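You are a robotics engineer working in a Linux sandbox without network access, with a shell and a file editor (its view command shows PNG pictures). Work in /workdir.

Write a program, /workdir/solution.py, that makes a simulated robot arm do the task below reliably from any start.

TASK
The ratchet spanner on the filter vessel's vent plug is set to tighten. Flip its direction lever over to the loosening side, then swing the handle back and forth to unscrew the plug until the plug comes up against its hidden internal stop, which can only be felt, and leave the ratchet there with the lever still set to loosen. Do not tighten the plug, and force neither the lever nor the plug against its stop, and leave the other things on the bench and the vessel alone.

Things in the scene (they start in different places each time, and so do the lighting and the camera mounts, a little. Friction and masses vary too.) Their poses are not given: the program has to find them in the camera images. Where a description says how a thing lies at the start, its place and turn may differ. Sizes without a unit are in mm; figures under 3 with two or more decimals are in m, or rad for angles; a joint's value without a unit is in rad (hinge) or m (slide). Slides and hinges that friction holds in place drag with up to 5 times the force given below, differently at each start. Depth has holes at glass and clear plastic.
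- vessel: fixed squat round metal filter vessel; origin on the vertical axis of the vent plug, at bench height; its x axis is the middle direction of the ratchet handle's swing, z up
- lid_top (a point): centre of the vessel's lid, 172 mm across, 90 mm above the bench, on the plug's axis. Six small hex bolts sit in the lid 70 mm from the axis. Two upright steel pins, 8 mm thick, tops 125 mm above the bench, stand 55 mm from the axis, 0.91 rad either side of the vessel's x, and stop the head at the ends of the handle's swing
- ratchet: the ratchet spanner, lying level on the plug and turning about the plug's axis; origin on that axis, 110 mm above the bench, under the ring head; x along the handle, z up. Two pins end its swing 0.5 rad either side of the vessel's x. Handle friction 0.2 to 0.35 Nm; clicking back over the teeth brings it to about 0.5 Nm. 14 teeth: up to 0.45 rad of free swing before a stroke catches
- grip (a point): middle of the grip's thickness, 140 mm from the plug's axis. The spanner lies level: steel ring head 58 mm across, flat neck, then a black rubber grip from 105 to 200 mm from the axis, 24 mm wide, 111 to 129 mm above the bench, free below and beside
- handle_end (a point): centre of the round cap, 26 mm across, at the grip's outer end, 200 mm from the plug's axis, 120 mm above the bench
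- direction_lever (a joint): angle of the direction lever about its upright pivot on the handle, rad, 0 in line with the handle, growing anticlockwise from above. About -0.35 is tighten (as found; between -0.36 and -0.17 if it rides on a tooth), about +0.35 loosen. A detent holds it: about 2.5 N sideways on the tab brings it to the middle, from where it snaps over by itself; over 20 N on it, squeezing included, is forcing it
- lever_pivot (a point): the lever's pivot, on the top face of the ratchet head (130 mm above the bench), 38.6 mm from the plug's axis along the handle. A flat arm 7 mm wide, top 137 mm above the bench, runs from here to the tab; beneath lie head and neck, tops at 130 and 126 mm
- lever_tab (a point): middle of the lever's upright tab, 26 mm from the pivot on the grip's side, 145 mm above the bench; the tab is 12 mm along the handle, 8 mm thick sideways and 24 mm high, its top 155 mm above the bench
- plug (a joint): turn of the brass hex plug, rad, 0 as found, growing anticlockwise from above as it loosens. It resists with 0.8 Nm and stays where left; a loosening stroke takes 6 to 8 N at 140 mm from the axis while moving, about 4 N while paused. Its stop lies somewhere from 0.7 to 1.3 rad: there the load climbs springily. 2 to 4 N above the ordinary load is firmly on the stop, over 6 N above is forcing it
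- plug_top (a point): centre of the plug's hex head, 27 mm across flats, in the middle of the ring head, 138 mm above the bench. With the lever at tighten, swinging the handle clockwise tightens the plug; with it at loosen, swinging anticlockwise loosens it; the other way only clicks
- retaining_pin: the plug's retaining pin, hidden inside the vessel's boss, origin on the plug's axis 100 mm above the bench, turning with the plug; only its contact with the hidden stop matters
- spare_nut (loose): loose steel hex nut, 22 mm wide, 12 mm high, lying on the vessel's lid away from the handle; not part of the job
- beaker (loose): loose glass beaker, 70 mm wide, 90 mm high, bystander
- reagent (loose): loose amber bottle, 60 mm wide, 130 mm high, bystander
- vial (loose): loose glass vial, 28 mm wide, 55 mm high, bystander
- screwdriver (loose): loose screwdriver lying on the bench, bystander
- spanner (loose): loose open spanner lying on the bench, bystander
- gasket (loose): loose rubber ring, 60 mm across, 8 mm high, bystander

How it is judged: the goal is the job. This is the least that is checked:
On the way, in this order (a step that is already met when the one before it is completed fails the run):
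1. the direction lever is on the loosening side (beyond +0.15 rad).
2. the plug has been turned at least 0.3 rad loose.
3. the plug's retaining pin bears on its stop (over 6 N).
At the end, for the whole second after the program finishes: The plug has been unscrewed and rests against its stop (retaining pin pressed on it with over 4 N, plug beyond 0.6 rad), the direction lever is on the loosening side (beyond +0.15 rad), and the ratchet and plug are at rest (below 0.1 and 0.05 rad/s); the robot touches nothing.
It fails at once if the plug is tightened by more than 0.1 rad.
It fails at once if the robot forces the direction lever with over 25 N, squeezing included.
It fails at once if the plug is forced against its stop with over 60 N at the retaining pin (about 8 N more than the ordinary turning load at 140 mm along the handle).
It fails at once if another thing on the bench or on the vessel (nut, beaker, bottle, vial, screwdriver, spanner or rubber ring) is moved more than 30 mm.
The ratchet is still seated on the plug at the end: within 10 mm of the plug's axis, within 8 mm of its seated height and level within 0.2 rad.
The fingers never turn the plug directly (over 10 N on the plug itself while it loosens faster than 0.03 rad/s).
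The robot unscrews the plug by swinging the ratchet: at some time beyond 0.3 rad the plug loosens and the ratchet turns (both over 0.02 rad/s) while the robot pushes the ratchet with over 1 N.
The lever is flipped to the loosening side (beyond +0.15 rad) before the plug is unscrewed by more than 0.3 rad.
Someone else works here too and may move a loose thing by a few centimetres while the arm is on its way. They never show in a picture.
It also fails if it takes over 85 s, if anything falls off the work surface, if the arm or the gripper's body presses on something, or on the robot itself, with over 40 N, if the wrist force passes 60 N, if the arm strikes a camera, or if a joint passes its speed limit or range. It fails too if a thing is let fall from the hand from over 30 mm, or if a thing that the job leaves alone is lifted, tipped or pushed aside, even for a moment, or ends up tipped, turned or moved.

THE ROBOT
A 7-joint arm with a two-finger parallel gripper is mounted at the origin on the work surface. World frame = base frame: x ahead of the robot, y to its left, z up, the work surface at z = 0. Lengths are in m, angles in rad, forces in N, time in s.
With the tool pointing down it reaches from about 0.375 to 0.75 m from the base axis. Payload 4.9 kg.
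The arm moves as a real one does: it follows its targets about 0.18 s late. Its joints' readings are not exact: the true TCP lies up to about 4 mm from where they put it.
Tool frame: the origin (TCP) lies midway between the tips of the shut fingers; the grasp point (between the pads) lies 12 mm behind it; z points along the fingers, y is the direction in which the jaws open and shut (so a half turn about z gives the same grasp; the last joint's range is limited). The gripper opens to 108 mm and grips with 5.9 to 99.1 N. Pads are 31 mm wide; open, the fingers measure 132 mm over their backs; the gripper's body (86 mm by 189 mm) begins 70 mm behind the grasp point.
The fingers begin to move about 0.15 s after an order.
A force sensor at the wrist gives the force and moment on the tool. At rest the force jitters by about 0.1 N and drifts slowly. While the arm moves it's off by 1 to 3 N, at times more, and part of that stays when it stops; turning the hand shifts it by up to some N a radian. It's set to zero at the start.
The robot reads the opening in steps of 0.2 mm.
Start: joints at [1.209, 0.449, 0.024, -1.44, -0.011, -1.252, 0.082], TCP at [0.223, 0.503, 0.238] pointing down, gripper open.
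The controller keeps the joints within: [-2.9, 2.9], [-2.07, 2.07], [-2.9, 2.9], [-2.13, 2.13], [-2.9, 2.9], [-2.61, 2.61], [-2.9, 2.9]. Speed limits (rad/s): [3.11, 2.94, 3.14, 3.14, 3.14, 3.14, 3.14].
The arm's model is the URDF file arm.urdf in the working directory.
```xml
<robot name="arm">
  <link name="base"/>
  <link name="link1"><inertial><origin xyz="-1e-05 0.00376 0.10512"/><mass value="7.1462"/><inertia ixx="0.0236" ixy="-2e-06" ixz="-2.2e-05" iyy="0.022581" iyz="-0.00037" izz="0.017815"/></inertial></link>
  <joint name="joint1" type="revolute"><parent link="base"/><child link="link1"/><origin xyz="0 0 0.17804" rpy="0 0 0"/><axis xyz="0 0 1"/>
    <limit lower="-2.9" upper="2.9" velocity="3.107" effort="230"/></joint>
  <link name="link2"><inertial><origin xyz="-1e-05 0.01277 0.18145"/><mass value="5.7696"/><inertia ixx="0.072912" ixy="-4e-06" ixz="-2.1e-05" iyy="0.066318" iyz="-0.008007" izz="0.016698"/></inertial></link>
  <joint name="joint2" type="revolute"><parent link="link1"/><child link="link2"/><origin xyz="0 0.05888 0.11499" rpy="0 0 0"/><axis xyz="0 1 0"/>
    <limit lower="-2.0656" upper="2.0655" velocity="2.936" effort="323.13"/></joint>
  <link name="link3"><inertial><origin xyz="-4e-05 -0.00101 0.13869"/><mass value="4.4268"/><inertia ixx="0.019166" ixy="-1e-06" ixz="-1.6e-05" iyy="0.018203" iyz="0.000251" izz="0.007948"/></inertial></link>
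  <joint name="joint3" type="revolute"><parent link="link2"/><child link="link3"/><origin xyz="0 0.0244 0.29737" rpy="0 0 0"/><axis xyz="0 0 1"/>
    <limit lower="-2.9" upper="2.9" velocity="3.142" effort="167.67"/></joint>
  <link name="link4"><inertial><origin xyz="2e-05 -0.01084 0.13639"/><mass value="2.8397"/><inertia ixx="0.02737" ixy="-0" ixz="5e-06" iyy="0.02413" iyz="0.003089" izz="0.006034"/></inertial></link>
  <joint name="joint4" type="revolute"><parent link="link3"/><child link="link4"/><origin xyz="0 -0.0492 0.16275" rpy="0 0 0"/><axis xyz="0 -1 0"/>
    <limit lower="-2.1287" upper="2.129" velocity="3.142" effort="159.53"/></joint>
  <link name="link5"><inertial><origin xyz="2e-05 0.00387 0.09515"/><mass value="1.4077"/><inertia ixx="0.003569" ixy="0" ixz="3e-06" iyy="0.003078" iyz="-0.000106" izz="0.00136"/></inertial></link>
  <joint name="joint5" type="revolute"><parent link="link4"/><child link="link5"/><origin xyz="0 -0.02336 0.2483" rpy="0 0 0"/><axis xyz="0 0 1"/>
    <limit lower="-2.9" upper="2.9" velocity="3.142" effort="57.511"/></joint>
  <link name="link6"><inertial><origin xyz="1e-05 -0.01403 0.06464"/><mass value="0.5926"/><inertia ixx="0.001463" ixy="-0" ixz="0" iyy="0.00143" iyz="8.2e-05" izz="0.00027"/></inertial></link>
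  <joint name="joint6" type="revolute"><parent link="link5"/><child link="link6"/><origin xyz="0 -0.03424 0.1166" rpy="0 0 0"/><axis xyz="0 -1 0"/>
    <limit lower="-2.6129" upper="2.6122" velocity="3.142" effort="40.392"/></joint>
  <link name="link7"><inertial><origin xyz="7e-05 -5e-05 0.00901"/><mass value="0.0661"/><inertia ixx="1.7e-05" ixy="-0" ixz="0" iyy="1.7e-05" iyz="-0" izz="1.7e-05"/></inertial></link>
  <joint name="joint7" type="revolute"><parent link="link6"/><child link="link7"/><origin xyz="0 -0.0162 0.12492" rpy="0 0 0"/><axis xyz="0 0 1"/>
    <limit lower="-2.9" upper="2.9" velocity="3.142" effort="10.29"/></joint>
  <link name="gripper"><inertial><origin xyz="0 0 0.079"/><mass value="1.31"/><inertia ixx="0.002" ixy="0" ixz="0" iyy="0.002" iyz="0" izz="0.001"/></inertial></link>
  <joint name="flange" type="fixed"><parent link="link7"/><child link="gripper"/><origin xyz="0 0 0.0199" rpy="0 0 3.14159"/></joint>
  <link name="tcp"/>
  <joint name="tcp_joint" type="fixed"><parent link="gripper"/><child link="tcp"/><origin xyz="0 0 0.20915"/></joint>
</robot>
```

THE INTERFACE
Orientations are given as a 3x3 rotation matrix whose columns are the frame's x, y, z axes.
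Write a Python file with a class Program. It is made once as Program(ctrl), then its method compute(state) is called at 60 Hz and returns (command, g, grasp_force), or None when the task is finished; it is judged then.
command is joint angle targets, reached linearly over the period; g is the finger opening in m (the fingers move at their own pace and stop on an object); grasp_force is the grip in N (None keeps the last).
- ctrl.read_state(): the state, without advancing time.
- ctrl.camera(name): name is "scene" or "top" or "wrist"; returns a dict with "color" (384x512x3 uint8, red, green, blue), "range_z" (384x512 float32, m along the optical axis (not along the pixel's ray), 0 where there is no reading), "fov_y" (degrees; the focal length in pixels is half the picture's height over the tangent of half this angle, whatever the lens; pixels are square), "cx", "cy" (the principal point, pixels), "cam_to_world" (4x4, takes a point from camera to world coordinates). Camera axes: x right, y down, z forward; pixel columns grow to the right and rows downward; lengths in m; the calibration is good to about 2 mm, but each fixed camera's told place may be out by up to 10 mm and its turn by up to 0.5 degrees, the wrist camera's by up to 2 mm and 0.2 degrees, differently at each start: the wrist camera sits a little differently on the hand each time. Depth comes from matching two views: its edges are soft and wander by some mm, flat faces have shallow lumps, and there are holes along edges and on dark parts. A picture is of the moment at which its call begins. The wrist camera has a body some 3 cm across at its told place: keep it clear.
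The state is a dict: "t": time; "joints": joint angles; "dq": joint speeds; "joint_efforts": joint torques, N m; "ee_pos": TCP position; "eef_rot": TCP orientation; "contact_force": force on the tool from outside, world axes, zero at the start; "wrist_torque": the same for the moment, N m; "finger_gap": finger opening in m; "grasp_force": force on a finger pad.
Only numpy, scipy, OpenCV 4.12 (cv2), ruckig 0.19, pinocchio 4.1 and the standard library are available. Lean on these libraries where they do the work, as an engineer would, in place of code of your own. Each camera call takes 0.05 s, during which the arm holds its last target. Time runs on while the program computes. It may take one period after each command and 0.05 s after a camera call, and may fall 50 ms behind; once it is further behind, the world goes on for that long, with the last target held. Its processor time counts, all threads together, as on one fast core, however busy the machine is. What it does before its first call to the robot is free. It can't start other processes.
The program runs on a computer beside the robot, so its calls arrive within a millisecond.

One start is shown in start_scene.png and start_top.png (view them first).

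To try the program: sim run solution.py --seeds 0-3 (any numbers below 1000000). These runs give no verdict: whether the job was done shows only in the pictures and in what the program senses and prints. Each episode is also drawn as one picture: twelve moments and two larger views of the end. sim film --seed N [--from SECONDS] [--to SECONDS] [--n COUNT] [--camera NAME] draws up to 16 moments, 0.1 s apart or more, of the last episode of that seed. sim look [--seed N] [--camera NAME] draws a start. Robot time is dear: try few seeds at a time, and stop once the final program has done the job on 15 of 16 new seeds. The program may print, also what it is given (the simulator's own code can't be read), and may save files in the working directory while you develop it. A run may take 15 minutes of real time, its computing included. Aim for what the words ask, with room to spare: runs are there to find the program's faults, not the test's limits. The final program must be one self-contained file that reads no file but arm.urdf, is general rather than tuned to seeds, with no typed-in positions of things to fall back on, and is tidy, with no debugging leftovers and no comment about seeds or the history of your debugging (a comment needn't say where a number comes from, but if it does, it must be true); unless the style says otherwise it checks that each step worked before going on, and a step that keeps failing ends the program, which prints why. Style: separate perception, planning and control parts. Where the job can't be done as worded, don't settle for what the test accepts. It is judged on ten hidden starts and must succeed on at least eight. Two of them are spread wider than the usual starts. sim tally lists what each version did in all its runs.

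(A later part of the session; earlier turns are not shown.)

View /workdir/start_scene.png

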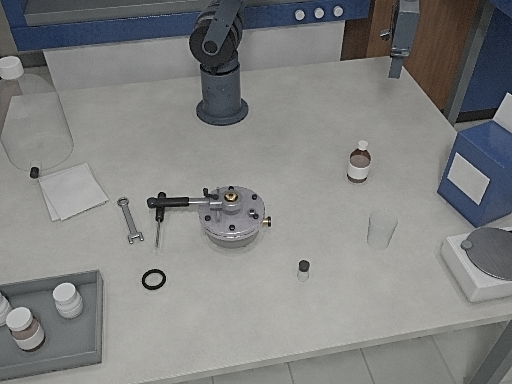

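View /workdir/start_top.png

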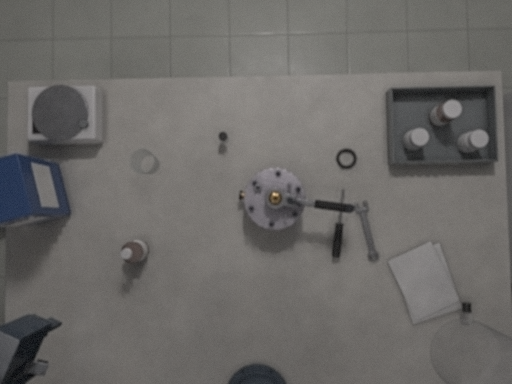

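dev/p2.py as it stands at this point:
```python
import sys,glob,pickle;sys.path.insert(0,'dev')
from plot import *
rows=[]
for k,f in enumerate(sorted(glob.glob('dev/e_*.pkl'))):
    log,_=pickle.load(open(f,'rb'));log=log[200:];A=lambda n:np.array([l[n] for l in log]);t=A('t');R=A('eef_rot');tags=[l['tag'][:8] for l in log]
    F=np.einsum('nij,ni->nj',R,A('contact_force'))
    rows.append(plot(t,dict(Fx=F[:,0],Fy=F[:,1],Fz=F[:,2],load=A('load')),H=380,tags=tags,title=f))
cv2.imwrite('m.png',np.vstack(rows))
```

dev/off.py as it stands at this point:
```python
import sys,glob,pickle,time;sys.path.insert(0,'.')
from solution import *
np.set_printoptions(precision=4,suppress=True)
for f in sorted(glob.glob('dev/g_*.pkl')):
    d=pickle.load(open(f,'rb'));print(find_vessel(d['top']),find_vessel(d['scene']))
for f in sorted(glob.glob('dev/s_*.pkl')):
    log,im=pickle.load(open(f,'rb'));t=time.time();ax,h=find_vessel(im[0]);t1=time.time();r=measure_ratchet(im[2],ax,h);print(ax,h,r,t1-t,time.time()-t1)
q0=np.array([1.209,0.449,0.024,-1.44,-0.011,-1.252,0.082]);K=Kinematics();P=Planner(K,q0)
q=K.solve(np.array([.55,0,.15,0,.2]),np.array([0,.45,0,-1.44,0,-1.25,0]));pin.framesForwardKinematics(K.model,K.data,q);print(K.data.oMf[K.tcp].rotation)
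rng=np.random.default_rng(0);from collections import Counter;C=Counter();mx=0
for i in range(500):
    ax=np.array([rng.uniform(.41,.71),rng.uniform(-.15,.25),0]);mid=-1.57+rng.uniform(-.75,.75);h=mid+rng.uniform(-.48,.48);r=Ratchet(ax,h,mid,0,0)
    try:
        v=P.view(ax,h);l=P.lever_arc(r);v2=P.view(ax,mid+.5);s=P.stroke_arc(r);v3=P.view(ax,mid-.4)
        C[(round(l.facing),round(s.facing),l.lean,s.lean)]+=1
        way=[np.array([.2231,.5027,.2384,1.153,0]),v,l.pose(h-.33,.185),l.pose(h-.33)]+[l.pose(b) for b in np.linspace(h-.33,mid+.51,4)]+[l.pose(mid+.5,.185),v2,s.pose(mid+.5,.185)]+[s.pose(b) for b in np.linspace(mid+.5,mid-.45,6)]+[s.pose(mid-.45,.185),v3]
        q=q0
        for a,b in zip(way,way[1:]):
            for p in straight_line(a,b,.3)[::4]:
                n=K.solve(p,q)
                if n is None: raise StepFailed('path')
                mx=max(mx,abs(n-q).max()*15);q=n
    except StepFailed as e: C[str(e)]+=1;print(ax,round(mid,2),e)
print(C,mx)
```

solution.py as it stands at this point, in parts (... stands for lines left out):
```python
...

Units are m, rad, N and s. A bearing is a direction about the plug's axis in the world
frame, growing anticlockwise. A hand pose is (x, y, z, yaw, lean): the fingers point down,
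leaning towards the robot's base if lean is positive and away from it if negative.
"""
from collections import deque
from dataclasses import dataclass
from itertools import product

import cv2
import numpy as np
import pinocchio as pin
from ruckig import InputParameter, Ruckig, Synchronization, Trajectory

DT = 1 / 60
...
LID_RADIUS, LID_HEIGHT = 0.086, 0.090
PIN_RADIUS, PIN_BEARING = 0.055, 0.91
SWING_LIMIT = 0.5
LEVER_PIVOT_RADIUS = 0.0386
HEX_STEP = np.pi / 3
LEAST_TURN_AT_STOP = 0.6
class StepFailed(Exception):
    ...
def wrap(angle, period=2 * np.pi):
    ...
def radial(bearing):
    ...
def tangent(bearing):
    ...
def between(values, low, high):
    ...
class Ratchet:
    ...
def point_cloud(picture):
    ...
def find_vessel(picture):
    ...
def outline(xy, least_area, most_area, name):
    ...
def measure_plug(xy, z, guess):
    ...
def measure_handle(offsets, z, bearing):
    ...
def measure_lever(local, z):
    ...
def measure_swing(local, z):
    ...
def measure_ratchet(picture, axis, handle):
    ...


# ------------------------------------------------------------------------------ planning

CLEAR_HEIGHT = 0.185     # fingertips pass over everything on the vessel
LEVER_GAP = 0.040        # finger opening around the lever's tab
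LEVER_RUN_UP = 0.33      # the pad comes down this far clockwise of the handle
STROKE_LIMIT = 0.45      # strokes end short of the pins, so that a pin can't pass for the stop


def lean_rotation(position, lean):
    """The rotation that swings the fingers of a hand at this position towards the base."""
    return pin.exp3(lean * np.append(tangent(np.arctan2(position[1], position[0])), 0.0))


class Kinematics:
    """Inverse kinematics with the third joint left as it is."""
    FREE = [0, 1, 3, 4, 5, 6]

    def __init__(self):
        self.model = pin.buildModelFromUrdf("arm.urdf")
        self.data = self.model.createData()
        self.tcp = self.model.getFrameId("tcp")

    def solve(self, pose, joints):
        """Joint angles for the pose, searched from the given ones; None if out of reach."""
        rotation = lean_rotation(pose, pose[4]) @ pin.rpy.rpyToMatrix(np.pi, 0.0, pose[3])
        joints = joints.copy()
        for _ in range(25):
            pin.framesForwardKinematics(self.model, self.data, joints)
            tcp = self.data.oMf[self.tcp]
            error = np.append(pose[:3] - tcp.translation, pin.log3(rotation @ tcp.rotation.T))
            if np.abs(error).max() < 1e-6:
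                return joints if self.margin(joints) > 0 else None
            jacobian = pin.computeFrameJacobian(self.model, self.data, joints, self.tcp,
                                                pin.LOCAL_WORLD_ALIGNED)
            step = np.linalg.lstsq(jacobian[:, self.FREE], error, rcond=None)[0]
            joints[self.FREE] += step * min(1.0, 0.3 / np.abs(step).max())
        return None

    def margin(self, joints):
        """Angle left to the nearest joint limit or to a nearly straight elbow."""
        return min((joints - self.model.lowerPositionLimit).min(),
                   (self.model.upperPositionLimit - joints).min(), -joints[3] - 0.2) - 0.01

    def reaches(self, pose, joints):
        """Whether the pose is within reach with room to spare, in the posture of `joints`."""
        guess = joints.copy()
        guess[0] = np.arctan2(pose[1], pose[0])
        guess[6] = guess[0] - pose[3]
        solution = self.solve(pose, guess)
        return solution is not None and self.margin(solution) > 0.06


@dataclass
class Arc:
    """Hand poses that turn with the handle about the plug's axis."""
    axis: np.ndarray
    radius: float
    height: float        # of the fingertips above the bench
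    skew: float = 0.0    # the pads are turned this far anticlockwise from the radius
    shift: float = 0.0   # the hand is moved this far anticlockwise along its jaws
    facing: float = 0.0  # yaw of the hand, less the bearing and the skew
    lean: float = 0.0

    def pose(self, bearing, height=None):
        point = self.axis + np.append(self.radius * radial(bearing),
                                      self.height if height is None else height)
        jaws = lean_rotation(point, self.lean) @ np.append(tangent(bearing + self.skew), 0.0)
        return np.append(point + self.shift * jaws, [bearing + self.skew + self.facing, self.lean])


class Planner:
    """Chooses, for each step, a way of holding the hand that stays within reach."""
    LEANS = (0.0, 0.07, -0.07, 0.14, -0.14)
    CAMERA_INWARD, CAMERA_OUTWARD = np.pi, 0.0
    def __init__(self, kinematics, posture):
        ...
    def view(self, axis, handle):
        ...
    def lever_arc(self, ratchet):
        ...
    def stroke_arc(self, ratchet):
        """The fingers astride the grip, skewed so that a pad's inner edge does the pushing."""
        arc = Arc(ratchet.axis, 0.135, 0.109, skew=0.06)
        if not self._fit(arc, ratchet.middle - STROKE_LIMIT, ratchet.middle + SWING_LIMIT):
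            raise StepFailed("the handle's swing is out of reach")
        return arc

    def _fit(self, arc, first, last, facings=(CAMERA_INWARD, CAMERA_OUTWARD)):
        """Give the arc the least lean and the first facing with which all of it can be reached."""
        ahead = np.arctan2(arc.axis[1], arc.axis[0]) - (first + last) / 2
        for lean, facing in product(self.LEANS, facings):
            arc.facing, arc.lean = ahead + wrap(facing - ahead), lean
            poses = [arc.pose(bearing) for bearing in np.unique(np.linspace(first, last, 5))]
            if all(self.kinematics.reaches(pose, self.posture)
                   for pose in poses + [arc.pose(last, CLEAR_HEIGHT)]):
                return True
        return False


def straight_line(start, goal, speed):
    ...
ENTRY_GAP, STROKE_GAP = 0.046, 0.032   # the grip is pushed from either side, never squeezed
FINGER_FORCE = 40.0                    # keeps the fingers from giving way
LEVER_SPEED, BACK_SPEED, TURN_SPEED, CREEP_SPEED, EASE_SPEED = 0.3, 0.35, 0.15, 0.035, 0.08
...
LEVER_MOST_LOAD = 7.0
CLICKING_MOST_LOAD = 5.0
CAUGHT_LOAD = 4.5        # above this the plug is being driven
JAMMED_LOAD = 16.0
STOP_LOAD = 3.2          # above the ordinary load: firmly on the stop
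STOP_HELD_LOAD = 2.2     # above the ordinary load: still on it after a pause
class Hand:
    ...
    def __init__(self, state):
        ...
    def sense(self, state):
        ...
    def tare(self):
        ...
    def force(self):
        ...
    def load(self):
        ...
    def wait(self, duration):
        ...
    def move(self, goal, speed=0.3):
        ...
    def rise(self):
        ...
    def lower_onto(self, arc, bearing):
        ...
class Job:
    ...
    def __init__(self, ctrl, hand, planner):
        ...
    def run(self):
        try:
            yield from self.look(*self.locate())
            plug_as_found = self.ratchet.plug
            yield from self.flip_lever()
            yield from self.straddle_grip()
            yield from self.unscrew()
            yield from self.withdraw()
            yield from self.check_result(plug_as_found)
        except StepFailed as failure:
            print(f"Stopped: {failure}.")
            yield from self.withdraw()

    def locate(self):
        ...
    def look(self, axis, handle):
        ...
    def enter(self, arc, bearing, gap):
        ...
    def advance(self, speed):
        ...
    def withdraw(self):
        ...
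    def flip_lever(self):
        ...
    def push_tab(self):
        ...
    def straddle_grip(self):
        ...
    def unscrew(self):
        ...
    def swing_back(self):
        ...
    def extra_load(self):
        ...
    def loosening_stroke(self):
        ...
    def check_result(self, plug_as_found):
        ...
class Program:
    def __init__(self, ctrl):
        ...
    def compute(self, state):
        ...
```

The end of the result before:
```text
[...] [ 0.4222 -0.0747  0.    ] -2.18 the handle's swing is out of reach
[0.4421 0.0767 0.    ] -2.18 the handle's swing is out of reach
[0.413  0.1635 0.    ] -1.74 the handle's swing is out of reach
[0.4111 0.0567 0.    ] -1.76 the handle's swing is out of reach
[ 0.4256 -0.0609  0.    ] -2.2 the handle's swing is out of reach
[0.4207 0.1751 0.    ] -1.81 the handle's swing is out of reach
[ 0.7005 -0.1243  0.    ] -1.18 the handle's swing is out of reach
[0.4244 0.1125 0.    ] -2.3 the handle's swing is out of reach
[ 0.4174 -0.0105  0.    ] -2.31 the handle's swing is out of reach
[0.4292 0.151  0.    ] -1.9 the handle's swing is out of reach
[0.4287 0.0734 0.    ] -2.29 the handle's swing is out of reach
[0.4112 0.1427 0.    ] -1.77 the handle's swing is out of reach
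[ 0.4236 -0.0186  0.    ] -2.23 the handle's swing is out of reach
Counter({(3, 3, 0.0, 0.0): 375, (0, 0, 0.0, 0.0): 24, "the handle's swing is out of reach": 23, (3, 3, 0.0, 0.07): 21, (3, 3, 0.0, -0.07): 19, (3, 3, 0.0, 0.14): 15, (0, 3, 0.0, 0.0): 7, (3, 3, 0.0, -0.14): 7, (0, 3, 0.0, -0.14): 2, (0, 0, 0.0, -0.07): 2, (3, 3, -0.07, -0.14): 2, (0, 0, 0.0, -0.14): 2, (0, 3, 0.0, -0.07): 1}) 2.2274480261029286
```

```bash
cd /workdir; python - <<'E'
s=open('solution.py').read()
def R(a,b):
    global s
    assert s.count(a)==1,a
    s=s.replace(a,b)
R("    lean: float = 0.0\n","")
R('''        jaws = lean_rotation(point, self.lean) @''','''        lean = lean_needed(point)
        jaws = lean_rotation(point, lean) @''')
R("self.facing, self.lean])","self.facing, lean])")
R("    LEANS = (0.0, 0.07, -0.07, 0.14, -0.14)\n","")
R("the least lean and the first facing","the first facing")
R('''        for lean, facing in product(self.LEANS, facings):
            arc.facing, arc.lean = ahead + wrap(facing - ahead), lean''','''        for facing in facings:
            arc.facing = ahead + wrap(facing - ahead)''')
R("from itertools import product\n","")
R('''def lean_rotation(''','''def lean_needed(position):
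    """The lean that keeps the wrist at a comfortable distance from the base's axis."""
    distance = np.hypot(position[0], position[1])
    shortfall = np.clip(distance, *WRIST_REACH) - distance
    return np.clip(shortfall / WRIST_TO_TCP, -MOST_LEAN, MOST_LEAN)


def lean_rotation(''')
R('''pass for the stop
''','''pass for the stop
WRIST_REACH, WRIST_TO_TCP, MOST_LEAN = (0.405, 0.765), 0.354, 0.3
''')
R("self.margin(solution) > 0.06","self.margin(solution) > 0.04")
open('solution.py','w').write(s)
E
sed -i 's/,l.lean,s.lean)/)/' dev/off.py; python dev/off.py | tail -n +10; rm dev/e_*; cat solution.py dev/logger.py > dev/run.py; sim run dev/run.py --seeds 0,1,24,32 ; python dev/p2.py
```

View /workdir/m.png

```text
Counter({(3, 3): 468, (0, 0): 24, (0, 3): 8}) 2.2274480261029286
seed 0: ran (45.93 s, 0.05 s of it while the program computed)
  peaks (forces smoothed over 0.04 s; joint_speed as a share of its limit): {'wrist_N': 14.11, 'joint_speed': 0.25}
  printed:
    Stop felt: 3.4 N above the ordinary 7.2 N on the pad.
    Done: plug unscrewed by 1.17 rad, lever at +0.35 rad.
    [ 0.674 -0.074  0.001] mid -2.16 handle -0.08 driven 1.25 lean 0.0
seed 1: ran (37.57 s)
  peaks (forces smoothed over 0.04 s; joint_speed as a share of its limit): {'wrist_N': 13.37, 'joint_speed': 0.39}
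  printed:
    Stop felt: 3.5 N above the ordinary 7.3 N on the pad.
    Done: plug unscrewed by 1.05 rad, lever at +0.35 rad.
    [0.629 0.061 0.001] mid -1.19 handle 0.21 driven 1.07 lean 0.0
seed 24: ran (36.62 s)
  peaks (forces smoothed over 0.04 s; joint_speed as a share of its limit): {'wrist_N': 13.09, 'joint_speed': 0.38}
  printed:
    Stop felt: 3.5 N above the ordinary 7.3 N on the pad.
    Done: plug unscrewed by 0.88 rad, lever at +0.35 rad.
    [ 0.432  0.109 -0.001] mid -1.20 handle 0.05 driven 0.89 lean 0.0
seed 32: ran (44.05 s, 0.05 s of it while the program computed)
  peaks (forces smoothed over 0.04 s; joint_speed as a share of its limit): {'wrist_N': 12.9, 'joint_speed': 0.37}
  printed:
    Stop felt: 3.6 N above the ordinary 6.9 N on the pad.
    Done: plug unscrewed by 1.17 rad, lever at +0.36 rad.
    [0.64 0.08 0.  ] mid -1.34 handle -0.11 driven 1.20 lean 0.0
seed 0 drawn, picture: /workdir/pics/film_15_0.png
seed 1 drawn, picture: /workdir/pics/film_15_1.png
seed 24 drawn, picture: /workdir/pics/film_15_24.png
seed 32 drawn, picture: /workdir/pics/film_15_32.png
4 run
```

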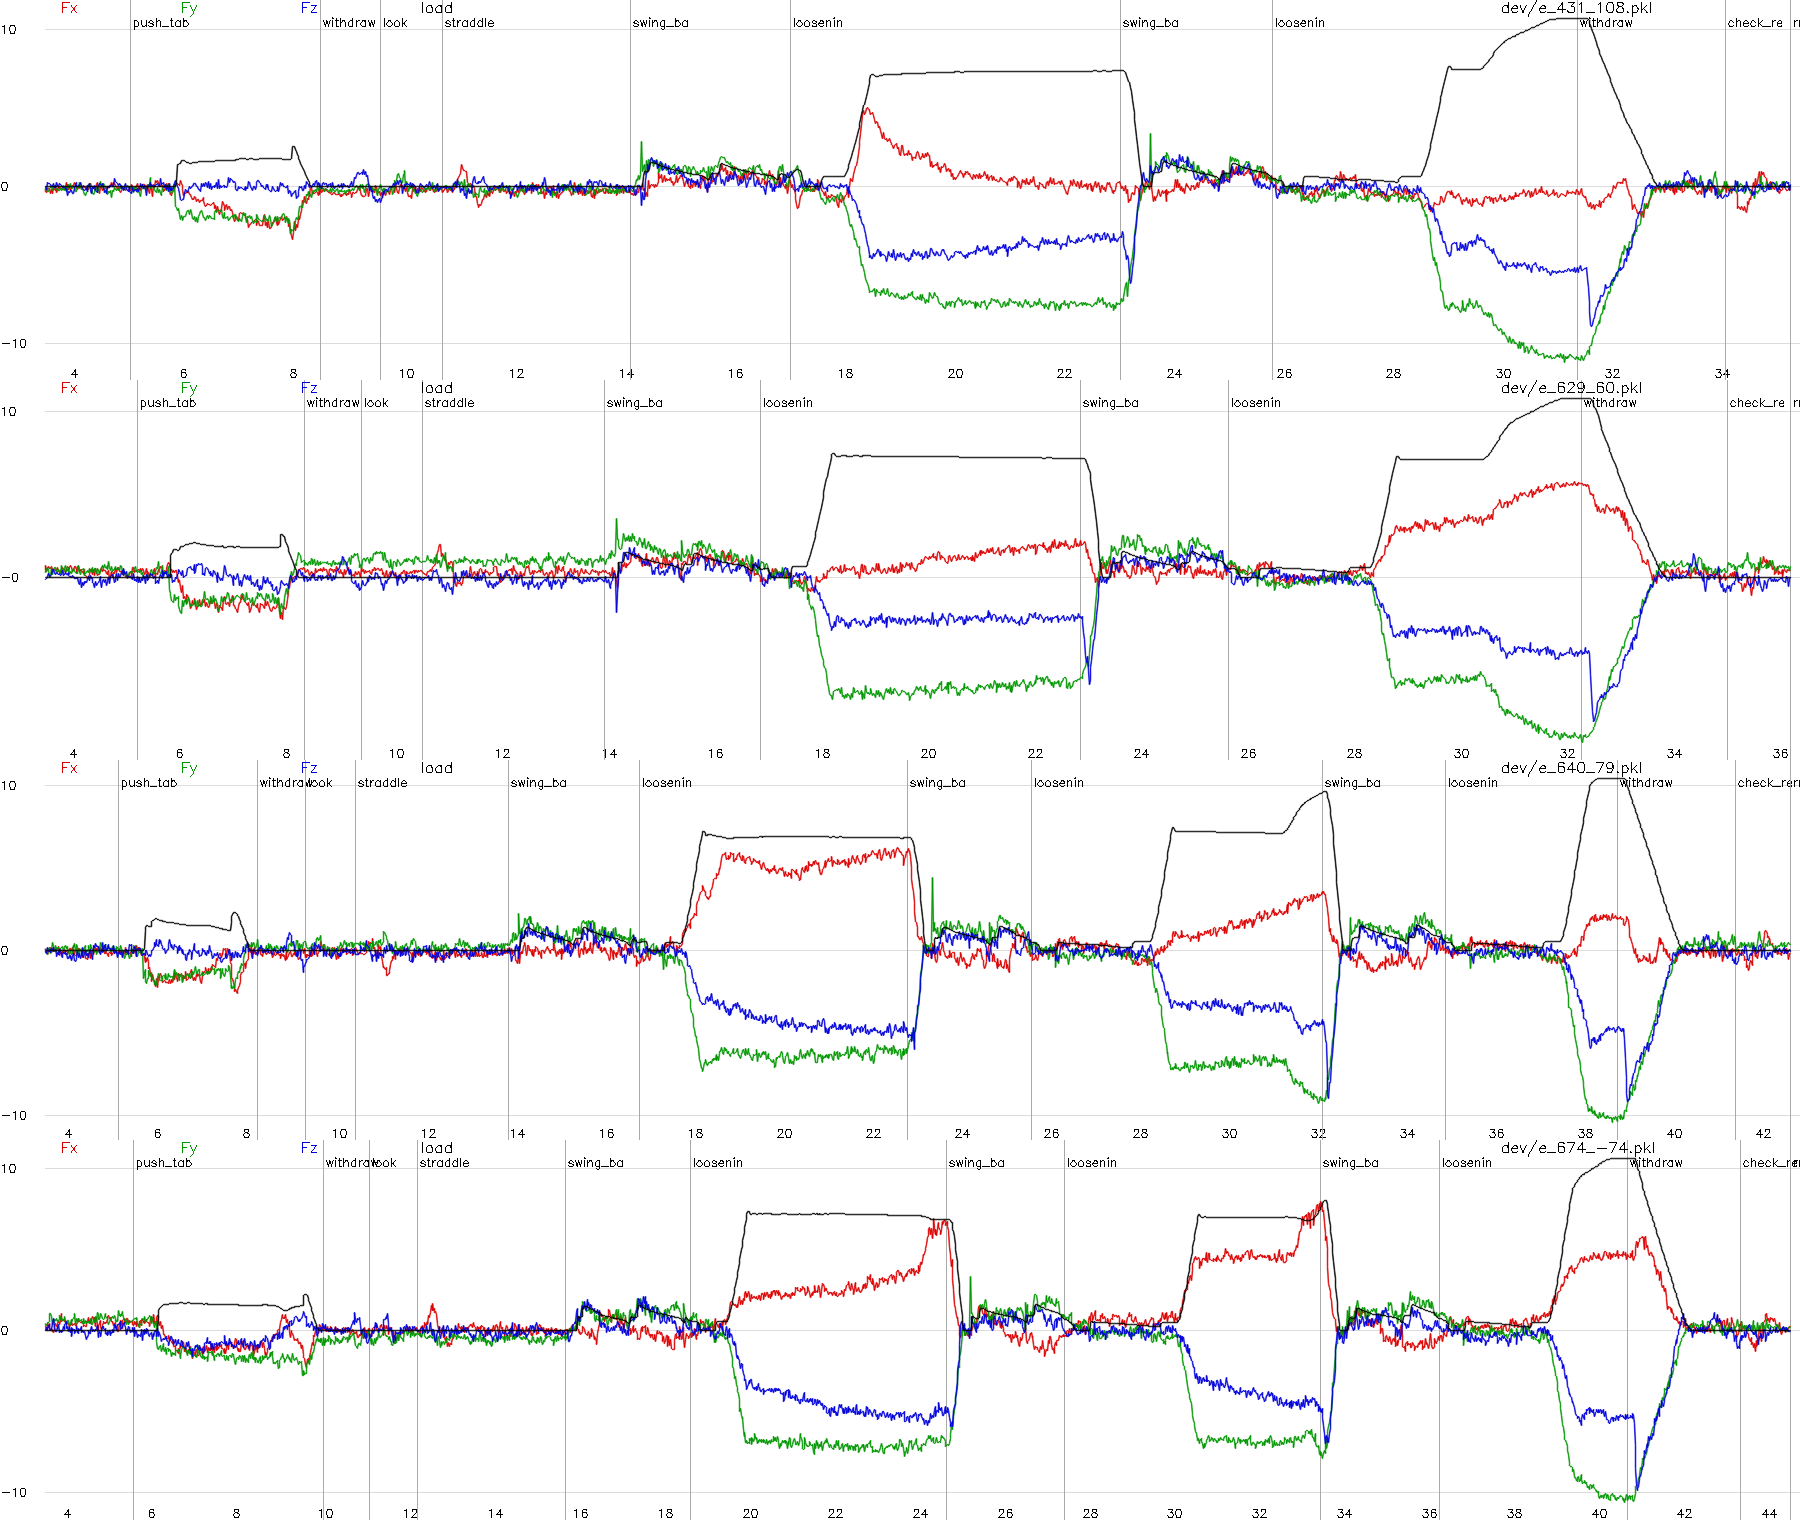

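```bash
cd /workdir; rm dev/e_*; python - <<'E'
s=open('solution.py').read()+open('dev/logger.py').read()
a=s.replace("facings=(CAMERA_INWARD, CAMERA_OUTWARD)","facings=(CAMERA_OUTWARD,)").replace("(0.405, 0.765)","(0.405, 0.70)")
open('dev/runa.py','w').write(a)
b=s.replace("(0.405, 0.765)","(0.48, 0.765)").replace("""            yield from self.unscrew()
""","""            yield from self.unscrew()
            b0=self.bearing
            while self.hand.load()>.5: yield from self.advance(-.08)
            yield from self.hand.wait(4)
            while self.bearing<b0+.02: yield from self.advance(.035)
            yield from self.hand.wait(.5)
""")
open('dev/runb.py','w').write(b)
E
sim run dev/runa.py --seeds 6; sim run dev/runb.py --seeds 3;  python dev/p2.py
```

View /workdir/m.png

```text
seed 6: ran (44.48 s, 0.05 s of it while the program computed)
  peaks (forces smoothed over 0.04 s; joint_speed as a share of its limit): {'wrist_N': 13.89, 'joint_speed': 0.48}
  printed:
    Stop felt: 3.4 N above the ordinary 7.3 N on the pad.
    Done: plug unscrewed by 1.00 rad, lever at +0.35 rad.
    [0.586 0.117 0.002] mid -1.15 handle 0.18 driven 1.02 lean 0.0
seed 6 drawn, picture: /workdir/pics/film_16_6.png
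1 run
seed 3: ran (47.23 s, 0.07 s of it while the program computed)
  peaks (forces smoothed over 0.04 s; joint_speed as a share of its limit): {'wrist_N': 16.11, 'joint_speed': 0.32}
  printed:
    Stop felt: 3.4 N above the ordinary 7.8 N on the pad.
    Done: plug unscrewed by 0.91 rad, lever at +0.34 rad.
    [0.456 0.083 0.001] mid -1.59 handle 0.10 driven 0.98 lean 0.2378842165911189
seed 3 drawn, picture: /workdir/pics/film_17_3.png
1 run
```

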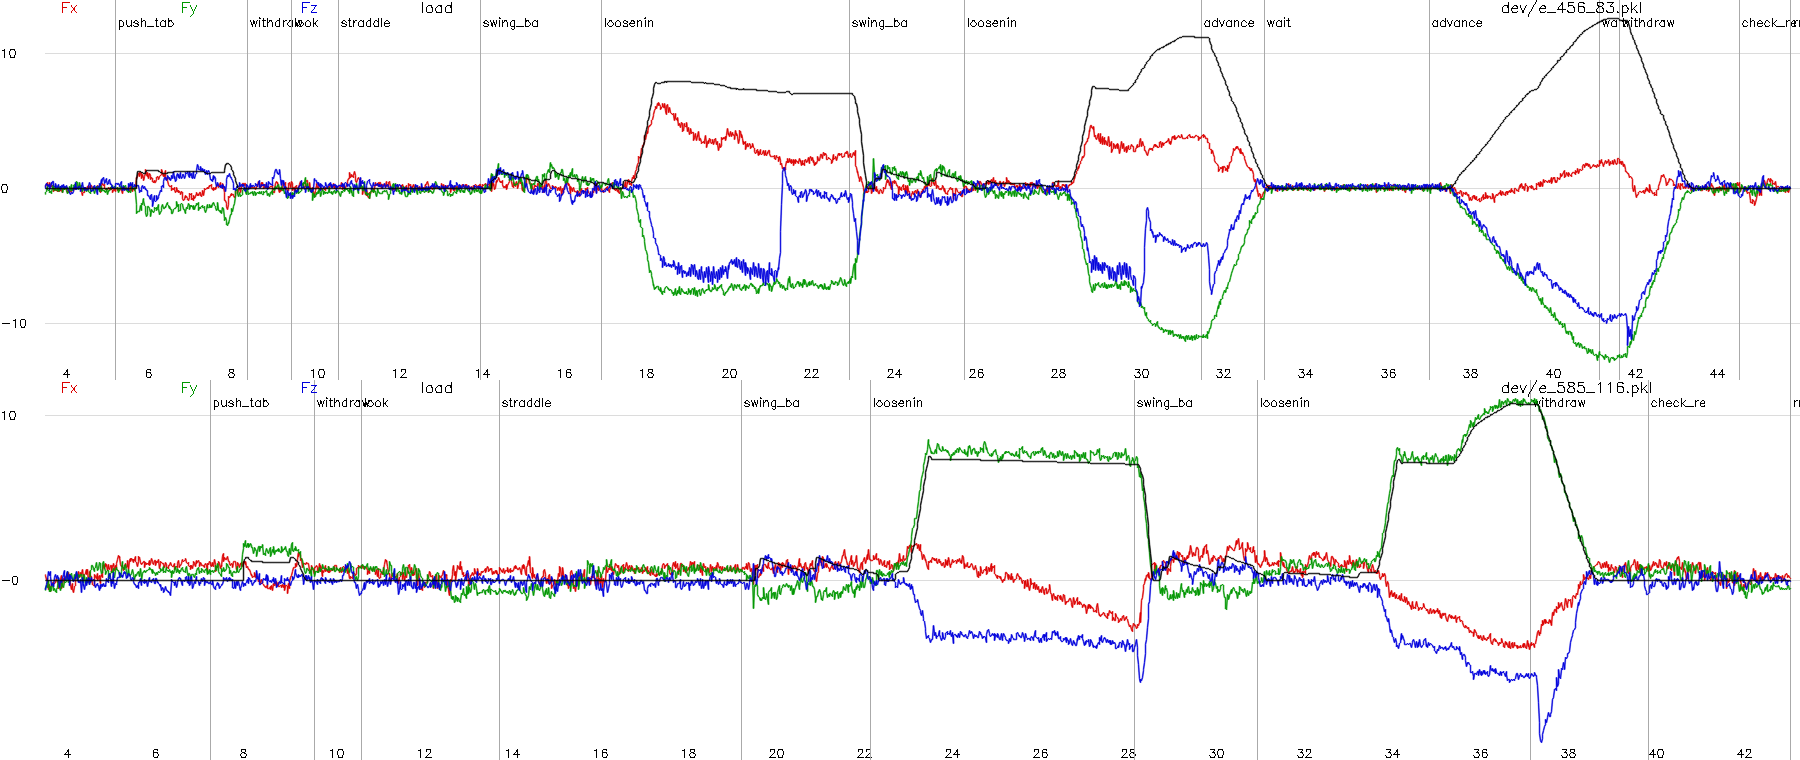

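```bash
cd /workdir; awk 'length>100' solution.py; sim run solution.py --seeds 1000-1007
```

```text
seed 1000: ran (44.5 s)
  peaks (forces smoothed over 0.04 s; joint_speed as a share of its limit): {'wrist_N': 12.93, 'joint_speed': 0.38}
  printed:
    Stop felt: 3.5 N above the ordinary 7.0 N on the pad.
    Done: plug unscrewed by 1.18 rad, lever at +0.35 rad.
seed 1001: ran (35.8 s)
  peaks (forces smoothed over 0.04 s; joint_speed as a share of its limit): {'wrist_N': 14.23, 'joint_speed': 0.31}
  printed:
    Stop felt: 3.4 N above the ordinary 7.1 N on the pad.
    Done: plug unscrewed by 0.88 rad, lever at +0.34 rad.
seed 1002: ran (37.13 s)
  peaks (forces smoothed over 0.04 s; joint_speed as a share of its limit): {'wrist_N': 14.12, 'joint_speed': 0.27}
  printed:
    Stop felt: 3.5 N above the ordinary 7.1 N on the pad.
    Done: plug unscrewed by 0.89 rad, lever at +0.34 rad.
seed 1003: ran (39.35 s)
  peaks (forces smoothed over 0.04 s; joint_speed as a share of its limit): {'wrist_N': 13.12, 'joint_speed': 0.28}
  printed:
    Stop felt: 3.5 N above the ordinary 6.9 N on the pad.
    Done: plug unscrewed by 1.13 rad, lever at +0.35 rad.
seed 1004: ran (38.85 s)
  peaks (forces smoothed over 0.04 s; joint_speed as a share of its limit): {'wrist_N': 14.18, 'joint_speed': 0.31}
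  printed:
    Stop felt: 3.5 N above the ordinary 7.1 N on the pad.
    Done: plug unscrewed by 1.10 rad, lever at +0.34 rad.
seed 1005: ran (38.73 s)
  peaks (forces smoothed over 0.04 s; joint_speed as a share of its limit): {'wrist_N': 13.67, 'joint_speed': 0.32}
  printed:
    Stop felt: 3.4 N above the ordinary 7.4 N on the pad.
    Done: plug unscrewed by 1.08 rad, lever at +0.34 rad.
seed 1006: ran (39.15 s)
  peaks (forces smoothed over 0.04 s; joint_speed as a share of its limit): {'wrist_N': 13.95, 'joint_speed': 0.25}
  printed:
    Stop felt: 3.5 N above the ordinary 7.3 N on the pad.
    Done: plug unscrewed by 1.12 rad, lever at +0.36 rad.
seed 1007: ran (36.93 s)
  peaks (forces smoothed over 0.04 s; joint_speed as a share of its limit): {'wrist_N': 13.72, 'joint_speed': 0.25}
  printed:
    Stop felt: 3.4 N above the ordinary 7.3 N on the pad.
    Done: plug unscrewed by 0.93 rad, lever at +0.36 rad.
seed 1000 drawn, picture: /workdir/pics/film_25_1000.png
seed 1001 drawn, picture: /workdir/pics/film_25_1001.png
seed 1002 drawn, picture: /workdir/pics/film_25_1002.png
seed 1003 drawn, picture: /workdir/pics/film_25_1003.png
seed 1004 drawn, picture: /workdir/pics/film_25_1004.png
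seed 1005 drawn, picture: /workdir/pics/film_25_1005.png
seed 1006 drawn, picture: /workdir/pics/film_25_1006.png
seed 1007 drawn, picture: /workdir/pics/film_25_1007.png
8 run
```

View /workdir/pics/film_25_1000.png

```bash
cd /workdir; sim run solution.py --seeds 1008-1015 | grep -v drawn; sim tally solution.py
```

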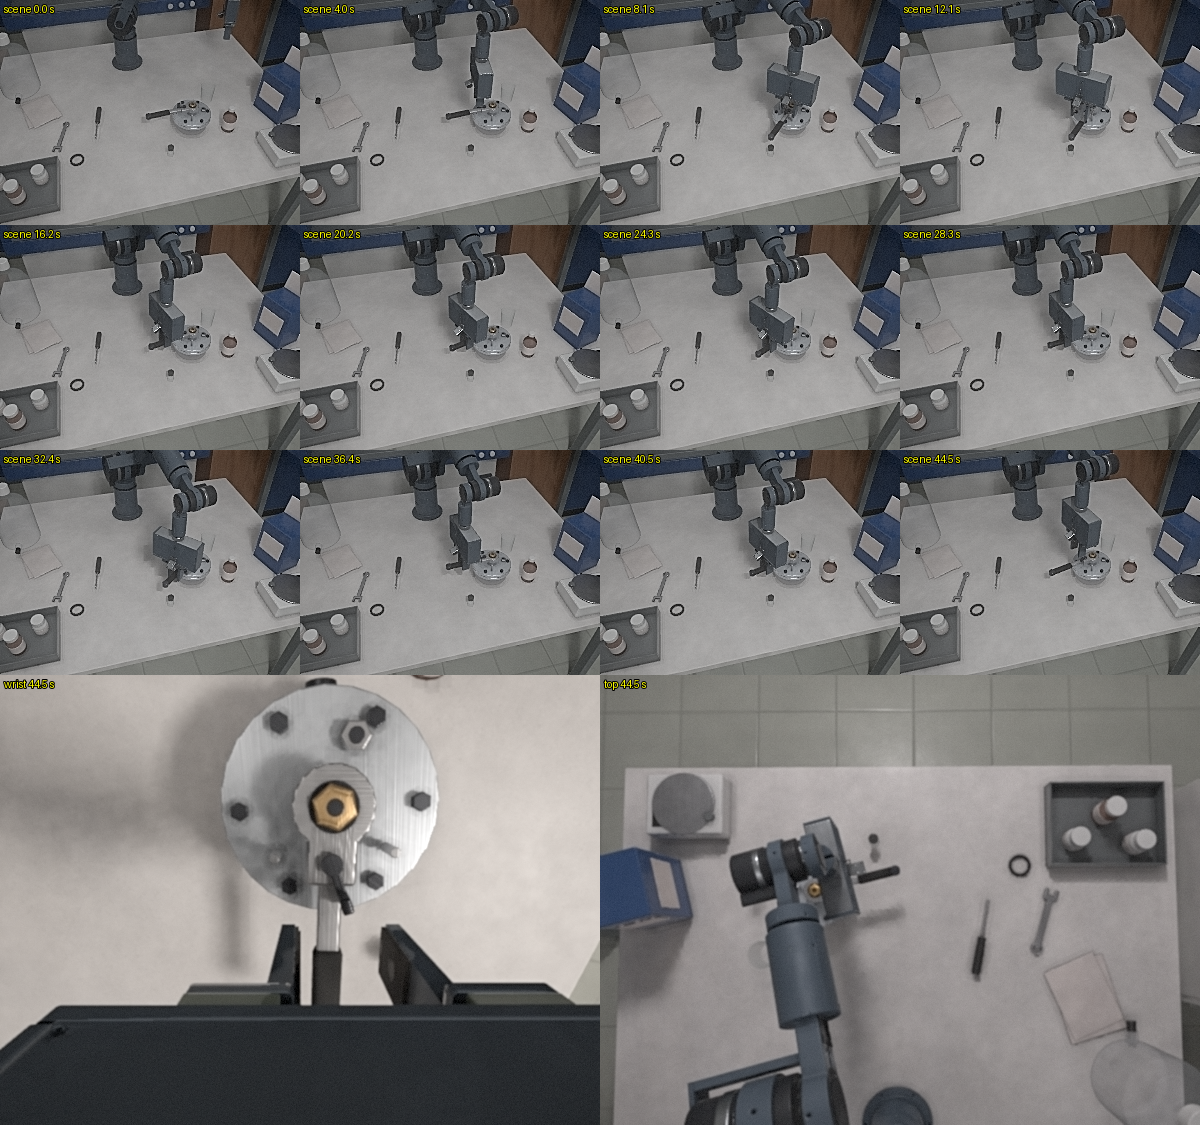

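```text
seed 1008: ran (37.63 s)
  peaks (forces smoothed over 0.04 s; joint_speed as a share of its limit): {'wrist_N': 12.94, 'joint_speed': 0.31}
  printed:
    Stop felt: 3.4 N above the ordinary 7.1 N on the pad.
    Done: plug unscrewed by 1.05 rad, lever at +0.34 rad.
seed 1009: ran (39.32 s)
  peaks (forces smoothed over 0.04 s; joint_speed as a share of its limit): {'wrist_N': 14.17, 'joint_speed': 0.26}
  printed:
    Stop felt: 3.4 N above the ordinary 7.1 N on the pad.
    Done: plug unscrewed by 1.06 rad, lever at +0.34 rad.
seed 1010: ran (36.83 s)
  peaks (forces smoothed over 0.04 s; joint_speed as a share of its limit): {'wrist_N': 13.37, 'joint_speed': 0.55}
  printed:
    Stop felt: 3.3 N above the ordinary 7.2 N on the pad.
    Done: plug unscrewed by 1.09 rad, lever at +0.35 rad.
seed 1011: ran (45.58 s)
  peaks (forces smoothed over 0.04 s; joint_speed as a share of its limit): {'wrist_N': 13.74, 'joint_speed': 0.3}
  printed:
    Stop felt: 3.4 N above the ordinary 7.1 N on the pad.
    Done: plug unscrewed by 1.30 rad, lever at +0.35 rad.
seed 1012: ran (37.65 s)
  peaks (forces smoothed over 0.04 s; joint_speed as a share of its limit): {'wrist_N': 13.31, 'joint_speed': 0.25}
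  printed:
    Stop felt: 3.4 N above the ordinary 7.1 N on the pad.
    Done: plug unscrewed by 0.87 rad, lever at +0.34 rad.
seed 1013: ran (39.5 s)
  peaks (forces smoothed over 0.04 s; joint_speed as a share of its limit): {'wrist_N': 13.54, 'joint_speed': 0.28}
  printed:
    Stop felt: 3.5 N above the ordinary 7.3 N on the pad.
    Done: plug unscrewed by 1.09 rad, lever at +0.36 rad.
seed 1014: ran (43.92 s)
  peaks (forces smoothed over 0.04 s; joint_speed as a share of its limit): {'wrist_N': 13.35, 'joint_speed': 0.49}
  printed:
    Stop felt: 3.6 N above the ordinary 7.2 N on the pad.
    Done: plug unscrewed by 1.15 rad, lever at +0.35 rad.
seed 1015: ran (44.77 s)
  peaks (forces smoothed over 0.04 s; joint_speed as a share of its limit): {'wrist_N': 14.31, 'joint_speed': 0.25}
  printed:
    Stop felt: 3.5 N above the ordinary 7.2 N on the pad.
    Done: plug unscrewed by 1.20 rad, lever at +0.35 rad.
8 run
version 1, dev/grab.py: 3 runs, on seeds 0-2; peak wrist force 0 N, highest fall 0 mm, largest shift of a thing to be left alone 0 mm
version 2, dev/survey.py: 4 runs, on seeds 0-3; peak wrist force 1 N, highest fall 0 mm, largest shift of a thing to be left alone 0 mm
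version 3, dev/e1.py: 2 runs, on seeds 2-3; peak wrist force 2 N, highest fall 0 mm, largest shift of a thing to be left alone 0 mm
version 4, dev/e1.py: 2 runs, on seeds 2-3; peak wrist force 16 N, highest fall 0 mm, largest shift of a thing to be left alone 0 mm
version 5, dev/run.py: 4 runs, on seeds 0-1,24,32; peak wrist force 14 N, highest fall 0 mm, largest shift of a thing to be left alone 0 mm
version 6, dev/runa.py: 1 runs, on seeds 6; peak wrist force 14 N, highest fall 0 mm, largest shift of a thing to be left alone 0 mm
version 7, dev/runb.py: 1 runs, on seeds 3; peak wrist force 16 N, highest fall 0 mm, largest shift of a thing to be left alone 0 mm
version 8, solution.py as it stands: 16 runs, on seeds 1000-1015; peak wrist force 14 N, highest fall 0 mm, largest shift of a thing to be left alone 0 mm
```

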